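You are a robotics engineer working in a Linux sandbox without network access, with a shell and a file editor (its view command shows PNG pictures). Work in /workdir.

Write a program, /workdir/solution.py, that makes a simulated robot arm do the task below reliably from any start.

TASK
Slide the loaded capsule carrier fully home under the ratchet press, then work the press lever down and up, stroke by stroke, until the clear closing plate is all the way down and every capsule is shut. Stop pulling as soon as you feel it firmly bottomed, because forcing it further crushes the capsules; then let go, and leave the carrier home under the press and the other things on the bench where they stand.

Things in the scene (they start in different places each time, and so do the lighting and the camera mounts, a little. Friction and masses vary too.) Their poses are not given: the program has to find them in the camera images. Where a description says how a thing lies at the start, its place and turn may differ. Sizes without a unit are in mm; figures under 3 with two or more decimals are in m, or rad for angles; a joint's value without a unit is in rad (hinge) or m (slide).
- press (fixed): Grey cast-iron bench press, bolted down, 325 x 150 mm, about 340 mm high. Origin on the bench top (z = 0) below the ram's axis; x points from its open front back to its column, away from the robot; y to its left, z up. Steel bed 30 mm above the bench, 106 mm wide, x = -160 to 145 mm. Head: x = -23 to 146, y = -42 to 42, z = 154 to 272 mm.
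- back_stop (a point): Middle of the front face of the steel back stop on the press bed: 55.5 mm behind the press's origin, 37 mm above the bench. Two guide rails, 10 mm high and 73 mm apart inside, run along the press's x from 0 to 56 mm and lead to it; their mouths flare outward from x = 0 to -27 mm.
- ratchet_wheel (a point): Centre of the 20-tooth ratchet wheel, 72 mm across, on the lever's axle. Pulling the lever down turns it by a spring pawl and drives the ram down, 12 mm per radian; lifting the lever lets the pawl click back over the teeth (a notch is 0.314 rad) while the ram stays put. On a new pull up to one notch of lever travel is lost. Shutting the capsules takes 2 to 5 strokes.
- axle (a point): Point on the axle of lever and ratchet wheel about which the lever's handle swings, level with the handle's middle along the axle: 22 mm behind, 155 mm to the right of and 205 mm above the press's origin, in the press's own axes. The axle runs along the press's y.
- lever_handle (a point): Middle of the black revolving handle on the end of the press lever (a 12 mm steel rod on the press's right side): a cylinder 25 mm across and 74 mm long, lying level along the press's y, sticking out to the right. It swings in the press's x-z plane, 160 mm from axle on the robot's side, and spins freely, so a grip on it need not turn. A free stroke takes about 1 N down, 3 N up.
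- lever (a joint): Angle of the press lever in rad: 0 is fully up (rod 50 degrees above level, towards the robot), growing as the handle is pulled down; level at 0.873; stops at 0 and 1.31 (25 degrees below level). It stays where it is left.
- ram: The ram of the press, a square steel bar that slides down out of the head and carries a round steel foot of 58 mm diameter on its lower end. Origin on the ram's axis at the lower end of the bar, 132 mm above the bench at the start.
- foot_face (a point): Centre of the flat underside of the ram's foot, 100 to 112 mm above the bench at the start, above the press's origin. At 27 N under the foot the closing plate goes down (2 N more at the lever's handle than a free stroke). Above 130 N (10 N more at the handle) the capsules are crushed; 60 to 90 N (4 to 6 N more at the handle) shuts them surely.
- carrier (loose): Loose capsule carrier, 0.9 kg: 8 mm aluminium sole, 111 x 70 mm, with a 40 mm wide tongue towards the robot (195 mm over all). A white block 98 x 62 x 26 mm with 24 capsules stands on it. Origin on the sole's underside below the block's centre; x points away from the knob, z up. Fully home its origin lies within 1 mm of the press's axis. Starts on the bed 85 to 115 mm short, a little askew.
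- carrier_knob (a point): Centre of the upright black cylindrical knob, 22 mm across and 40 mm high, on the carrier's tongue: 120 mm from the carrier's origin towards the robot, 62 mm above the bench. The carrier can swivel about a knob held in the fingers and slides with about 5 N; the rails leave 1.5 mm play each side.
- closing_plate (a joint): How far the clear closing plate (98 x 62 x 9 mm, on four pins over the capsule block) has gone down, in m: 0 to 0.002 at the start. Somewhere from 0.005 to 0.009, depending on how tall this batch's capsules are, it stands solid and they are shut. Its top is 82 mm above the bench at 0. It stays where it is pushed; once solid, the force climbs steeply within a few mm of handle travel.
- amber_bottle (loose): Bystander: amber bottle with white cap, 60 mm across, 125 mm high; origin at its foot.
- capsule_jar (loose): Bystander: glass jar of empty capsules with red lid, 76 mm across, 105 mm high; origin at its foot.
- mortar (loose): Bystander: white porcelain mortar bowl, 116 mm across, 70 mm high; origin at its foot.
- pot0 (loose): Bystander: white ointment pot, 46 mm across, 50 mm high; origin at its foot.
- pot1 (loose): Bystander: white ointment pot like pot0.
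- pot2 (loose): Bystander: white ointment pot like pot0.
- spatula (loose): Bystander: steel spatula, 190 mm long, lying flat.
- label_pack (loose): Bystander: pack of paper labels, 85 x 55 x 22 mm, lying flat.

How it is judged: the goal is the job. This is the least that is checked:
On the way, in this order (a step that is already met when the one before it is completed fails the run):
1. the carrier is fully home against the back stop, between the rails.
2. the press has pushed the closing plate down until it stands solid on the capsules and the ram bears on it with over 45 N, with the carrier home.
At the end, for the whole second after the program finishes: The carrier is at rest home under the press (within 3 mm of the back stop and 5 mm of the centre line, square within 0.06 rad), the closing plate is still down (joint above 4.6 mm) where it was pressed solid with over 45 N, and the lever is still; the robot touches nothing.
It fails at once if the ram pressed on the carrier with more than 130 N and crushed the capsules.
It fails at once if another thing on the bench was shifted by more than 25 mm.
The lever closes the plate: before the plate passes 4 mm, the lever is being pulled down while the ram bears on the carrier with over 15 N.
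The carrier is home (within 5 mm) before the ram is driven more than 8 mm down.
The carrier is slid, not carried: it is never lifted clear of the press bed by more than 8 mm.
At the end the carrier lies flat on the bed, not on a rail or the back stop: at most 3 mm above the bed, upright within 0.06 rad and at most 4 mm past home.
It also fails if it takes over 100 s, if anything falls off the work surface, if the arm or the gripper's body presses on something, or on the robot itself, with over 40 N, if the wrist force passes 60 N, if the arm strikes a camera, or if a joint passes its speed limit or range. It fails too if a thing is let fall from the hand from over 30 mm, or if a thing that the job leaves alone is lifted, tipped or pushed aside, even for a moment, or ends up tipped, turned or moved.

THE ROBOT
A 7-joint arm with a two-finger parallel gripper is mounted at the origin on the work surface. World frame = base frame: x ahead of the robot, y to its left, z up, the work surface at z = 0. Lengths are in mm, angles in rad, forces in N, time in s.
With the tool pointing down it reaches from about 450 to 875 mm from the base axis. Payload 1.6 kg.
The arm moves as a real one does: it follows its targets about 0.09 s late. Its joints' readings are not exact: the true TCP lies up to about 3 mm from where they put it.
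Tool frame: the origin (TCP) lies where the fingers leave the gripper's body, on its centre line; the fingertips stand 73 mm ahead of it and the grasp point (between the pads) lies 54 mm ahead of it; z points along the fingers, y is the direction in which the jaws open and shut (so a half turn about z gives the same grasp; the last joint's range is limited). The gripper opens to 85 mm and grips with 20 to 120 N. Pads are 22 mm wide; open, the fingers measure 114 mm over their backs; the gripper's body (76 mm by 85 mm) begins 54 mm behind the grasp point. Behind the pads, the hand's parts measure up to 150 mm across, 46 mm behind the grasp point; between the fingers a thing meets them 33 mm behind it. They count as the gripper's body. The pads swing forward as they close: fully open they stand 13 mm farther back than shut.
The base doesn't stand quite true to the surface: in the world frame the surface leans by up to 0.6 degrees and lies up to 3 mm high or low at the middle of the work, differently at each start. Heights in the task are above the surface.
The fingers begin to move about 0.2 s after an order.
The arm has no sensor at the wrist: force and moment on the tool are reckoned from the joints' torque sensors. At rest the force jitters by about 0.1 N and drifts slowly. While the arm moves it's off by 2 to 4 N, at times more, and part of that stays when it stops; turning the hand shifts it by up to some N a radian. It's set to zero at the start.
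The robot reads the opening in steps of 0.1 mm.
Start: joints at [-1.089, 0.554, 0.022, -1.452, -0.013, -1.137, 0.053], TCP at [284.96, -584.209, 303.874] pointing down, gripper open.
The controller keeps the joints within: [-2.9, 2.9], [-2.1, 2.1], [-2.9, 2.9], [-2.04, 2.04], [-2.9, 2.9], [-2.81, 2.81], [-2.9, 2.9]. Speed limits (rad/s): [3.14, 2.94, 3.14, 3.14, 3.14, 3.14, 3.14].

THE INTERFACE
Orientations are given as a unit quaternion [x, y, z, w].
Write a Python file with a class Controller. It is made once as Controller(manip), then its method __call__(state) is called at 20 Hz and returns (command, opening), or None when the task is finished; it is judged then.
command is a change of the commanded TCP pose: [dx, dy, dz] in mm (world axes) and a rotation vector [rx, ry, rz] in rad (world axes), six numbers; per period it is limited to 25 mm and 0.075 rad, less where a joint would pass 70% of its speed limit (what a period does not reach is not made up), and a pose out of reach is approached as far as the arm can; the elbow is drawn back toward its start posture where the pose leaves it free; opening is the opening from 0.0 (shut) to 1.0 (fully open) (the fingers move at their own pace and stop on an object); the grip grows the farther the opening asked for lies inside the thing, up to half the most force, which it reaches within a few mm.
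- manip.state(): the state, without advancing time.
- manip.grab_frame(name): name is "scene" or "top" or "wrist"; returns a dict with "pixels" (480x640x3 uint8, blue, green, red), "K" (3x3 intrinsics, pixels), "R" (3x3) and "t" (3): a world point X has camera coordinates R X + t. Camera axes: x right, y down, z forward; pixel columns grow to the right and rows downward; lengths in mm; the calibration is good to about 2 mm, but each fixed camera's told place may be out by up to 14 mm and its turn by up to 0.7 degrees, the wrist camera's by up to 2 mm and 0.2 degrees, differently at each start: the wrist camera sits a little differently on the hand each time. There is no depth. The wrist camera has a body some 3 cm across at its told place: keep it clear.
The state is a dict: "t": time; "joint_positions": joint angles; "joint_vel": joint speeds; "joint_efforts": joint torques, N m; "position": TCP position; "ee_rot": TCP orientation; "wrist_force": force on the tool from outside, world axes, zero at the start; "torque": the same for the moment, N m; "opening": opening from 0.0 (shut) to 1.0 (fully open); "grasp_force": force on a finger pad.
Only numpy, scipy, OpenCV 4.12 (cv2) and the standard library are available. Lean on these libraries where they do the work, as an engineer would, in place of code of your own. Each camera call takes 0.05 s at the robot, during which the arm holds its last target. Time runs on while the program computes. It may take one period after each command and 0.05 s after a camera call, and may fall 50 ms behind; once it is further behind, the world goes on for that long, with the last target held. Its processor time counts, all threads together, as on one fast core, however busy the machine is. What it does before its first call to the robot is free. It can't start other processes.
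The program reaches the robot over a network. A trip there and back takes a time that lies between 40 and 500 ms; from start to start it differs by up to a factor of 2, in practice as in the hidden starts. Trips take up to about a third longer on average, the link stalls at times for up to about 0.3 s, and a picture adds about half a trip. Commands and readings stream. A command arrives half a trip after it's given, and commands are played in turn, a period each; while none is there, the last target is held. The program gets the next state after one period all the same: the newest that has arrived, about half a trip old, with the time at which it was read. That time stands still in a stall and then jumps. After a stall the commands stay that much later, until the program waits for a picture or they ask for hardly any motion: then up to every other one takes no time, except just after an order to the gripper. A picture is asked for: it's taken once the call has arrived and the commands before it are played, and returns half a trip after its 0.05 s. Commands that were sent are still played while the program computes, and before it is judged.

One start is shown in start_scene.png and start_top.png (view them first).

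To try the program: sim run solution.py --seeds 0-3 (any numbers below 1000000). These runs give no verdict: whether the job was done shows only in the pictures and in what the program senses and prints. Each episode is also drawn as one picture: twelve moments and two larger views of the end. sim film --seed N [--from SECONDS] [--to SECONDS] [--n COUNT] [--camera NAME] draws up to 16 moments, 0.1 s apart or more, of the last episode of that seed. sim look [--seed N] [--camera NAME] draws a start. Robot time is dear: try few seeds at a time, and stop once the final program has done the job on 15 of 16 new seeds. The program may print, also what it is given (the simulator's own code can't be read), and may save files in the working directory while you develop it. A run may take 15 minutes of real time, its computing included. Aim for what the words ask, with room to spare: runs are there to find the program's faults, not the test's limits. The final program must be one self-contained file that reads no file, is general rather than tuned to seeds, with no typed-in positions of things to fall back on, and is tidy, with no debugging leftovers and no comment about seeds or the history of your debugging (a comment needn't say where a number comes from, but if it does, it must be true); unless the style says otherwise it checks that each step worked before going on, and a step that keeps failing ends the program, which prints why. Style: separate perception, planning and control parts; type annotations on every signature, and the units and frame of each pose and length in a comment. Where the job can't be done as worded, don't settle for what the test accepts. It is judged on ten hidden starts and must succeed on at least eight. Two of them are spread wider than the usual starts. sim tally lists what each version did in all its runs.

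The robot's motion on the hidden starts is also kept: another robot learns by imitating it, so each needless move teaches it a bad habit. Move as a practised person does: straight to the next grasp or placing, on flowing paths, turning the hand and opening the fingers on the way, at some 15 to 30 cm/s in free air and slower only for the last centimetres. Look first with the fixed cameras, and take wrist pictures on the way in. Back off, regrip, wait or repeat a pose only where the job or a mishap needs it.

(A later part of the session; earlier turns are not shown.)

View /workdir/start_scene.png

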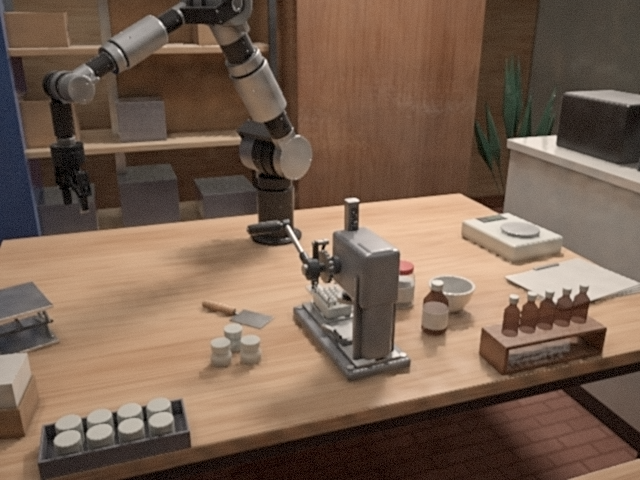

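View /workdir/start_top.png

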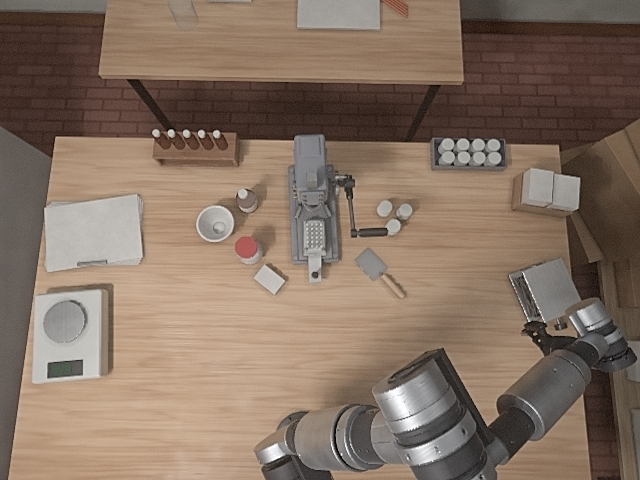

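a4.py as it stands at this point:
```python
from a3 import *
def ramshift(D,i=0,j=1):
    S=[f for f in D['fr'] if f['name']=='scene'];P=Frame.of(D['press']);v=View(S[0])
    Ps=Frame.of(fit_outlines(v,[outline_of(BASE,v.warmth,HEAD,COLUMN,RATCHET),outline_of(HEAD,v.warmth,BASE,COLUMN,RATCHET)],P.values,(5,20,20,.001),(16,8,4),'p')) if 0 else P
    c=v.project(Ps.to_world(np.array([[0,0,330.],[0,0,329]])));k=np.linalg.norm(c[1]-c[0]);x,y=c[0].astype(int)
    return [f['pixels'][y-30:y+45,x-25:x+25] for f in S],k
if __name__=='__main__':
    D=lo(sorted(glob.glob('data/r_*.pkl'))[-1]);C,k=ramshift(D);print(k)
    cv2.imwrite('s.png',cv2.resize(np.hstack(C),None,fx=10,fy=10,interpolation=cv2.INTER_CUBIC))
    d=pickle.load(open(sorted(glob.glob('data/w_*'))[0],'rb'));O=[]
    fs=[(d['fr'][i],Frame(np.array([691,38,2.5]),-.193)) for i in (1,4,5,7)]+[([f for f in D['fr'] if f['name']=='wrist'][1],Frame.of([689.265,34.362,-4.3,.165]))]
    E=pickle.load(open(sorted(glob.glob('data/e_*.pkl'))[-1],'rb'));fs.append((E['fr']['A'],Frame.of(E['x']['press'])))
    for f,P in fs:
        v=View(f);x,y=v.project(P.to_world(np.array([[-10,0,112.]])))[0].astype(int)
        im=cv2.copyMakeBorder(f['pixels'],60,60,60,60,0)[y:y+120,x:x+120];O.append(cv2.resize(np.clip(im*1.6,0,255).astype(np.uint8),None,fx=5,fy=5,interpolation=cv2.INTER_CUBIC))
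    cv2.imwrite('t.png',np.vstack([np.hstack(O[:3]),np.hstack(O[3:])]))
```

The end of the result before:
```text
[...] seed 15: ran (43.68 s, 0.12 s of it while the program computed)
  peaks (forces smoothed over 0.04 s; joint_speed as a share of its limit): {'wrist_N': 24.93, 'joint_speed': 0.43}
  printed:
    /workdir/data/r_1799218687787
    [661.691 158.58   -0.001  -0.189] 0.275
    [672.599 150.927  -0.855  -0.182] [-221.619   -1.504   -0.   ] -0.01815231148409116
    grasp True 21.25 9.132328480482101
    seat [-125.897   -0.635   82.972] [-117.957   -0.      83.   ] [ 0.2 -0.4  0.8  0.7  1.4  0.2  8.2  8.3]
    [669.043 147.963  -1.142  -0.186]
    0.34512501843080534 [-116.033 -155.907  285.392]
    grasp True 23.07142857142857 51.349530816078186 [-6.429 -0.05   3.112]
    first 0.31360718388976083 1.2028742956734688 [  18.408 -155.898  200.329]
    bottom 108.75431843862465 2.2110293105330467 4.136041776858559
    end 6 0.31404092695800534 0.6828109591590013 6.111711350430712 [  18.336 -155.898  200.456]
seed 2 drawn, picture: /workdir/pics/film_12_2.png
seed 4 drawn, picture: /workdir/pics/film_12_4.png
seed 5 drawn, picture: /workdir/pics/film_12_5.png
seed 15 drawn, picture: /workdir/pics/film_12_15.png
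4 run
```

```bash
cd /workdir; cat > a5.py <<'E'
from a4 import *
fs=['data/r_1799218390992.pkl']+['data/r_%d.pkl'%k for k in(1799218685864,1799218688045,1799218687749,1799218687787)]
if __name__=='__main__':
    rows=[];R=[];O=[]
    for fn in fs:
        D=lo(fn);L=[s for s in D['L'] if s['tag'] in('creep','end')]
        t=np.array([s['t'] for s in L]);V=np.array([s['lv'] for s in L])
        if fn!=fs[0]: rows.append((('load',-4,9),[(t,V[:,2]),(t,V[:,4]),(t,(V[:,0]-V[:,1])*160-3),(t,V[:,1]*5)]))
        C,k=ramshift(D);R.append(cv2.resize(np.hstack(C),None,fx=5,fy=5,interpolation=cv2.INTER_CUBIC))
        O.append([f for f in D['fr'] if f['name']=='wrist'][1]['pixels'])
    plot(rows,'s.png',w=2000,h=420)
    cv2.imwrite('u.png',np.vstack([np.hstack(R[1:3]),np.hstack(R[3:])]))
    cv2.imwrite('t.png',cv2.resize(np.vstack([np.hstack(O[1:3]),np.hstack(O[3:])]),None,fx=1.5,fy=1.5))
E
python3 a5.py
```

View /workdir/s.png

View /workdir/t.png

View /workdir/u.png

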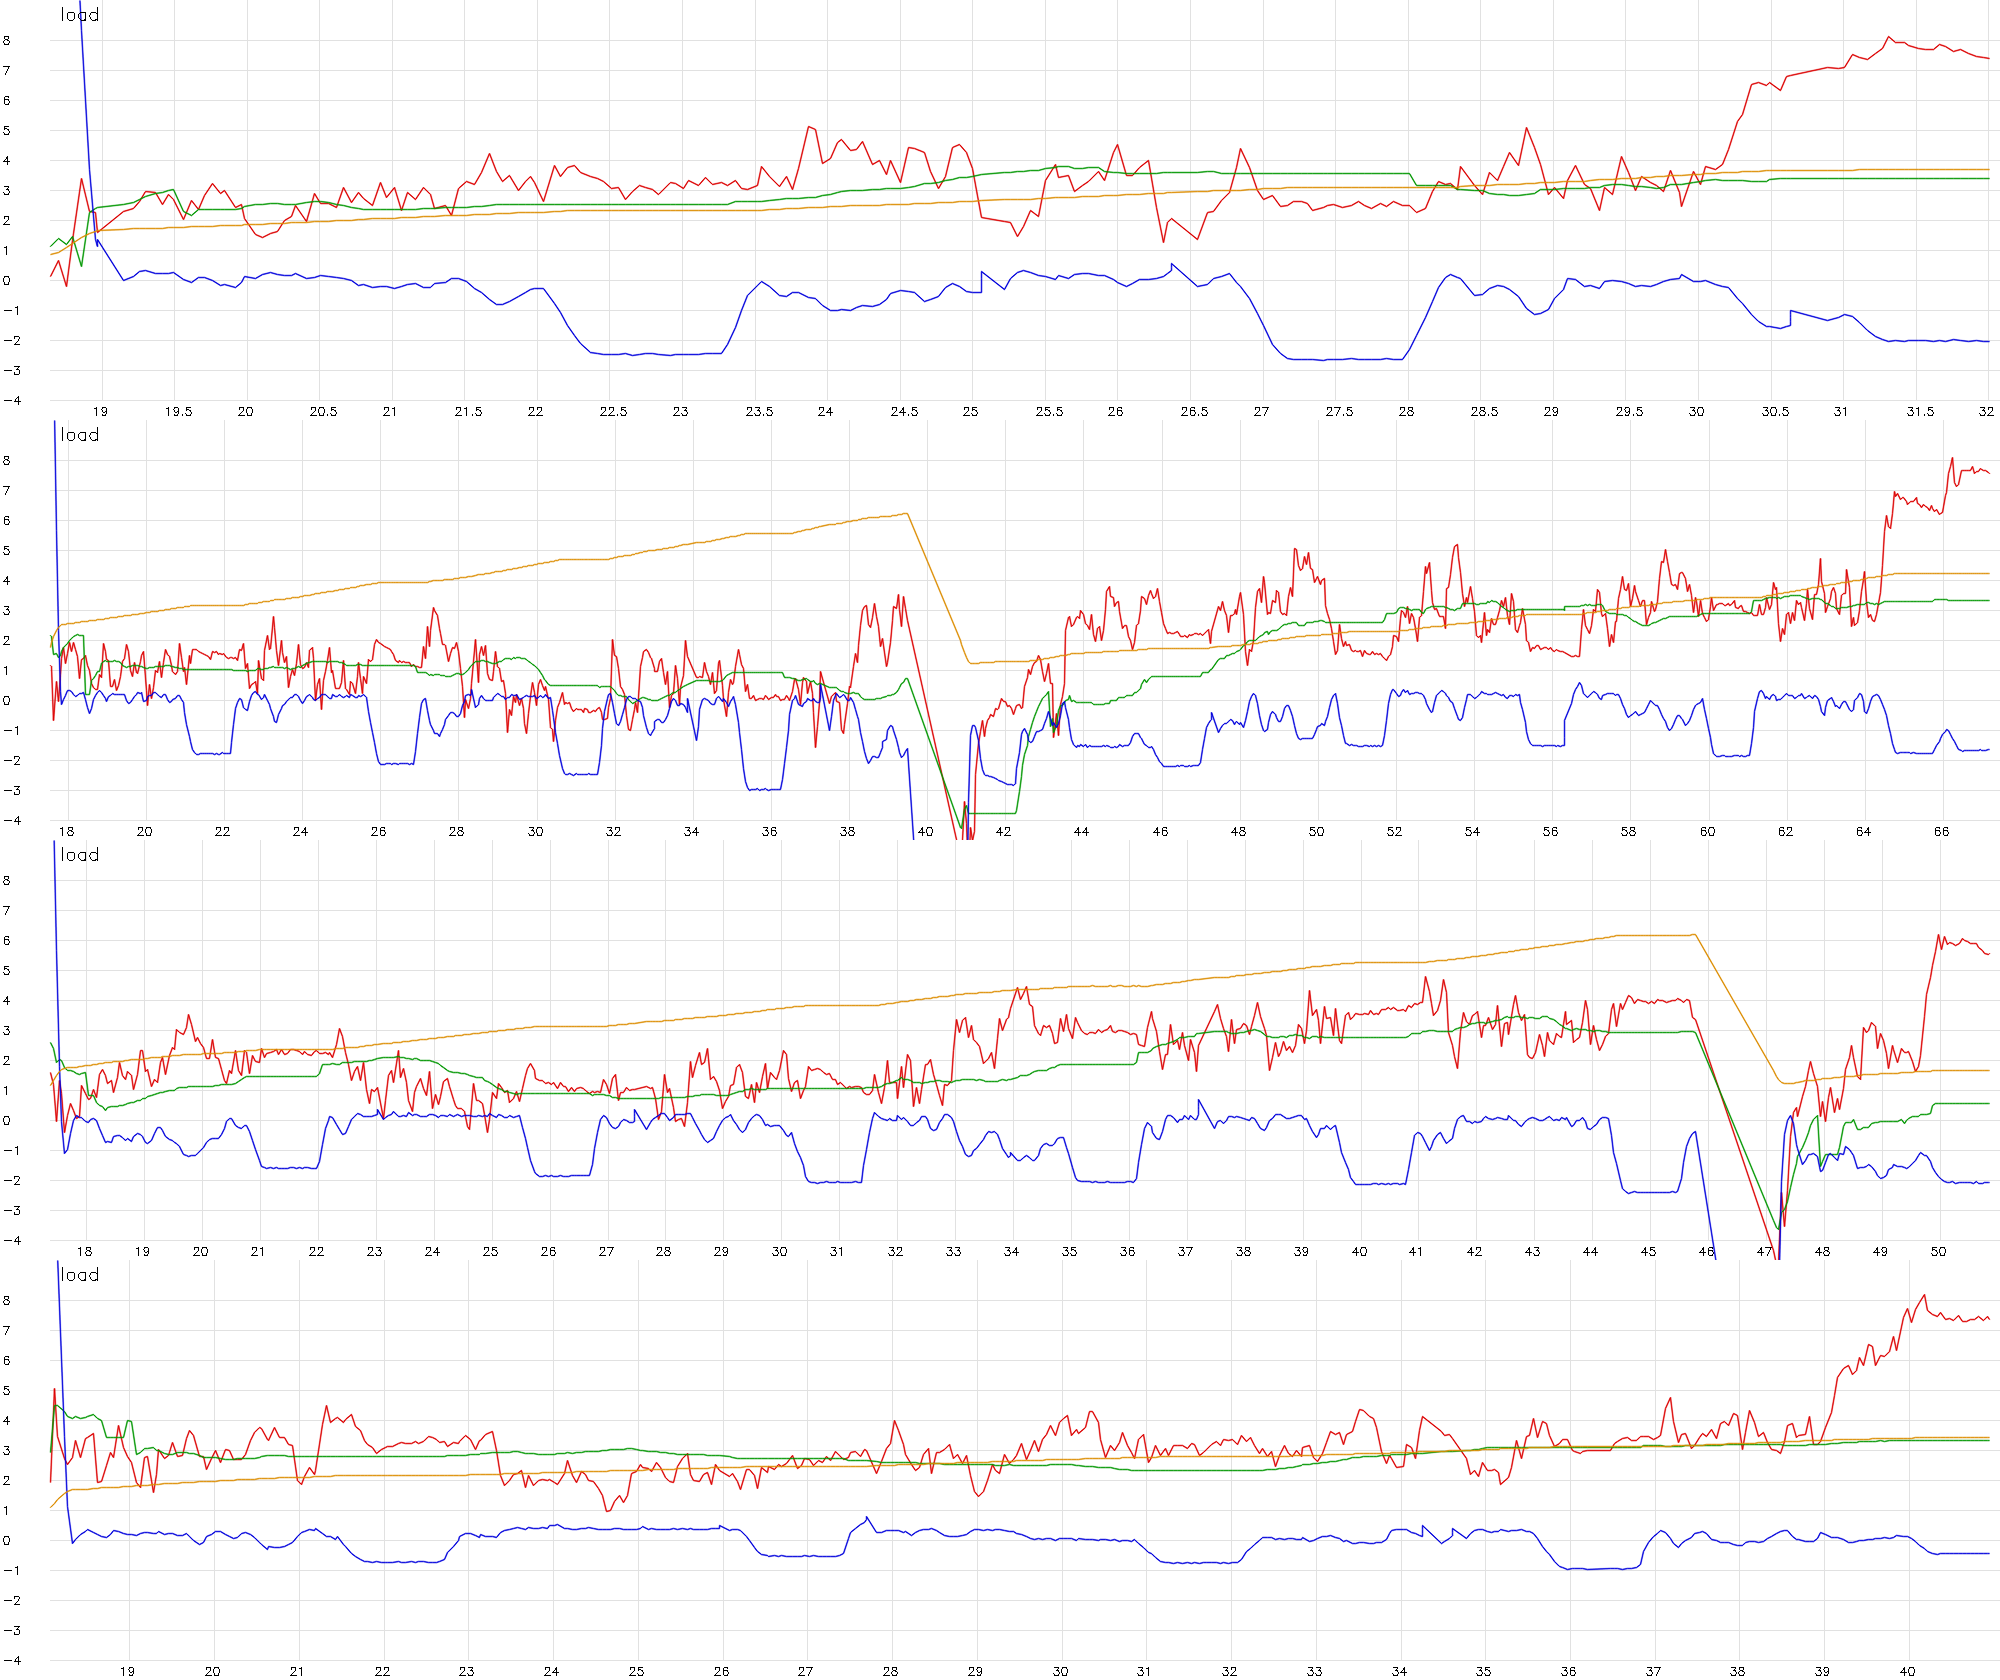

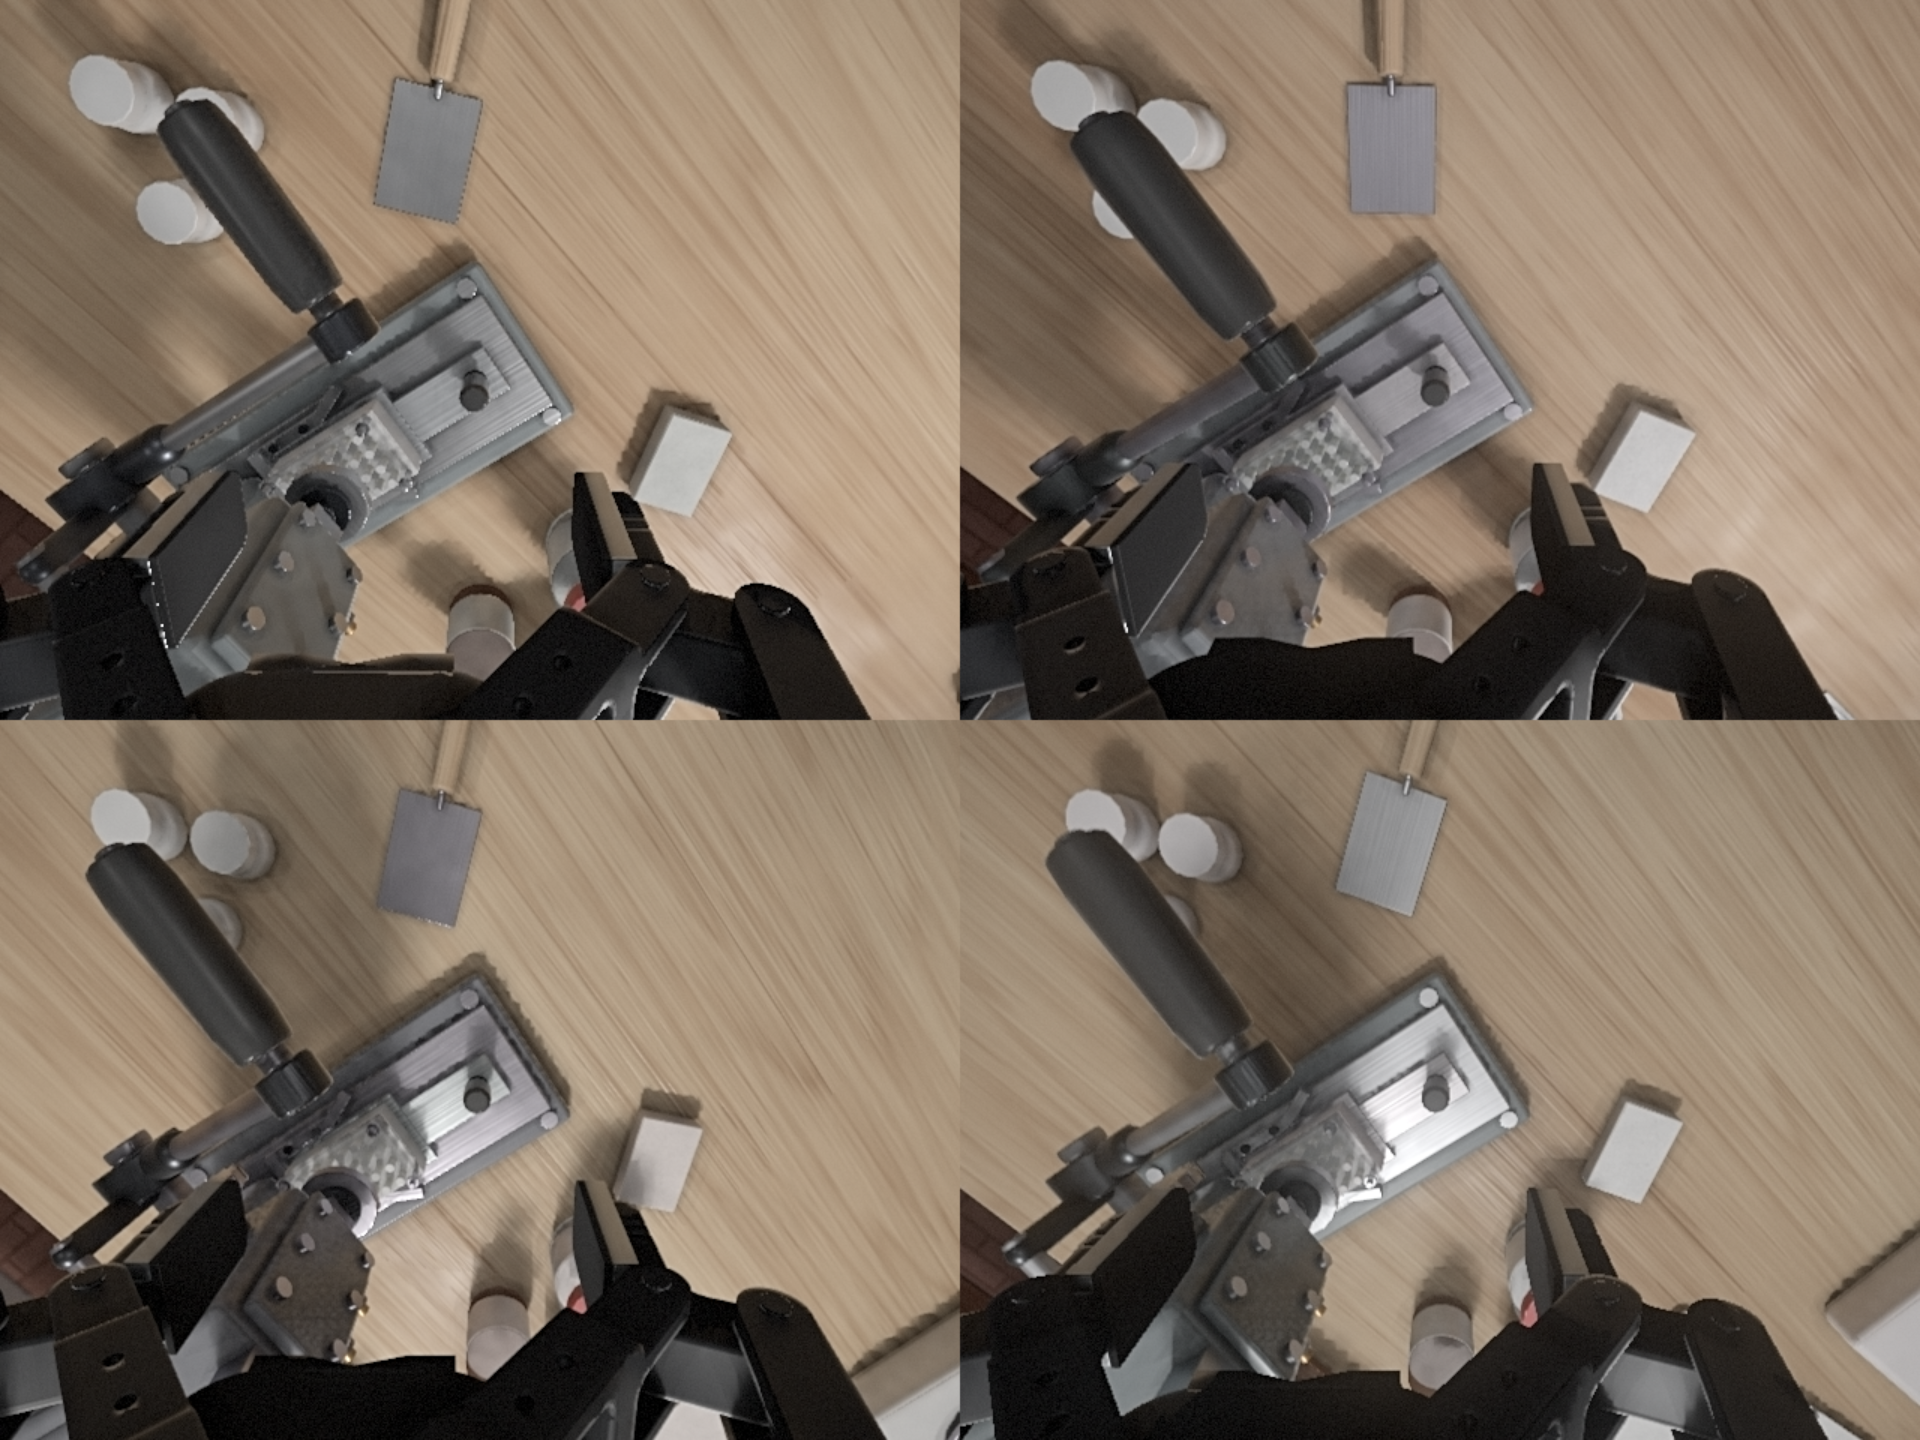

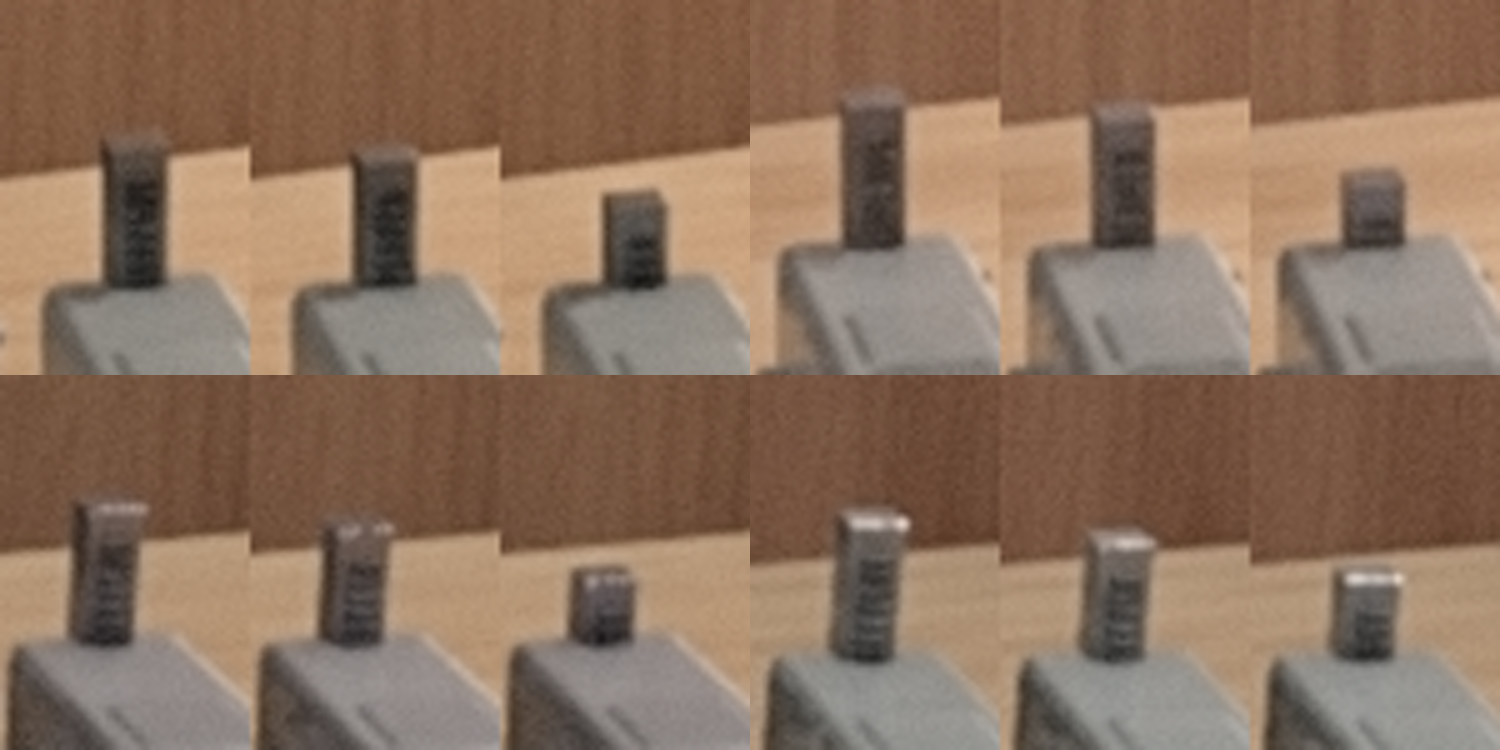

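```bash
cd /workdir; cat > a6.py <<'E'
from a5 import *
from scipy.ndimage import shift as sh
def travel(D):
    C,k=ramshift(D);out=[]
    def prof(c):
        v=cv2.GaussianBlur(c.astype(np.float32),(0,0),.7);return v[...,2]-v[...,0]
    w=prof(C[0]);x=int(np.argmin(cv2.blur(w[30:45],(9,1)).mean(0)))
    for c in C:
        p=prof(c)[:,x-3:x+4].mean(1);lo_=np.median(p[44:52]);y=10+np.argmax(p[10:]<lo_+12);hi=np.median(p[y-7:y-3])
        out.append(y-3+np.sum((p[y-3:y+3]-lo_)/(hi-lo_)))
    return (np.array(out[1:])-out[0])/k
if __name__=='__main__':
  O=[]
  for fn,tr in zip(fs,['103.4-105.4','100-103.6','108.5-110.5','107.9-109.9','100-102.9']):
    D=lo(fn);L=[s for s in D['L'] if s['lv'] is not None];q1=max(s['lv'][1] for s in L[:50]);e=[s for s in L if s['tag']=='end'][-1]
    T=travel(D);print('ram',T.round(2),'engage %.3f %.3f'%(q1-T[0]/12,e['lv'][1]+e['notches']*NOTCH-T[1]/12),'q0 %.3f'%L[0]['lv'][1],tr)
    f=[f for f in D['fr'] if f['name']=='wrist'][1];v=View(f,FINGERS);P=locate_press(v,Frame.of(D['press']),L[0]['lv'][1])
    x,y=v.project(P.to_world(np.array([[-10,0,122.]])))[0].astype(int);k=7
    im=cv2.resize(np.clip(f['pixels'][y-45:y+45,x-45:x+45]*1.6,0,255).astype(np.uint8),None,fx=k,fy=k,interpolation=cv2.INTER_CUBIC)
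    f0=np.mean([float(a) for a in tr.split('-')]);a=np.linspace(0,6.3,40)
    for pts in (np.c_[19*np.cos(a),19*np.sin(a),a*0+f0+12],np.c_[29*np.cos(a),29*np.sin(a),a*0+f0],np.array([[-23,-32,260],[-23,-32,162],[-23,32,162],[-23,32,260.]])):
        cv2.polylines(im,[((v.project(P.to_world(pts))-[x-45,y-45]+.5)*k-.5).astype(np.int32)],False,(0,255,0),1,cv2.LINE_AA)
    O.append(im)
  O.append(O[0]*0);cv2.imwrite('t.png',np.vstack([np.hstack(O[:3]),np.hstack(O[3:])]))
  # is the force noise repeatable / travel-correlated?
  for fn in fs:
    D=lo(fn);L=[s for s in D['L'] if s['tag']=='creep'];V=np.array([s['lv'] for s in L]);n=np.array([s['notches'] for s in L]);V=V[n==n[0]][10:-35]
    s=np.arange(V[0,1]*160,V[-1,1]*160,.5);F=np.interp(s,np.maximum.accumulate(V[:,1])*160,V[:,2]);e=F-gaussian_filter1d(F,16,mode='reflect')
    print('%.2f'%e.std(),[round(float(np.mean(e[:-j]*e[j:])/e.var()),2) for j in range(1,24)])
E
python3 a6.py
```

View /workdir/t.png

```text
ram [  6.610  28.350] engage 0.658 0.749 q0 0.426 103.4-105.4
ram [  1.700  15.950] engage 1.062 1.608 q0 0.652 100-103.6
ram [  1.550  29.250] engage 1.077 1.236 q0 0.490 108.5-110.5
ram [ 10.070  13.360] engage 0.370 2.045 q0 0.322 107.9-109.9
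ram [  9.400  21.940] engage 0.420 0.739 q0 0.345 100-102.9
0.62 [0.68, 0.42, 0.27, 0.15, 0.03, 0.01, -0.04, -0.09, -0.14, -0.09, -0.08, -0.05, -0.09, -0.1, -0.21, -0.26, -0.3, -0.31, -0.31, -0.29, -0.25, -0.18, -0.16]
0.67 [0.73, 0.44, 0.21, 0.04, -0.06, -0.06, -0.03, -0.04, -0.11, -0.23, -0.18, -0.12, -0.05, 0.03, 0.07, 0.11, 0.11, 0.03, -0.04, -0.07, -0.15, -0.14, -0.04]
0.64 [0.7, 0.37, 0.11, -0.03, -0.08, -0.19, -0.22, -0.19, -0.14, -0.03, 0.05, 0.1, 0.03, 0.01, 0.04, 0.06, 0.12, 0.07, 0.01, -0.03, -0.09, -0.1, -0.13]
0.55 [0.62, 0.31, 0.11, 0.02, -0.02, 0.03, 0.05, 0.1, 0.07, 0.05, -0.01, -0.1, -0.1, -0.05, -0.08, -0.12, -0.12, -0.1, -0.09, -0.09, -0.13, -0.11, -0.09]
0.60 [0.57, 0.22, 0.09, 0.1, 0.01, -0.03, 0.0, 0.01, -0.05, -0.14, -0.15, -0.13, -0.02, -0.09, -0.1, -0.05, -0.07, -0.16, -0.23, -0.22, -0.26, -0.2, -0.07]
```

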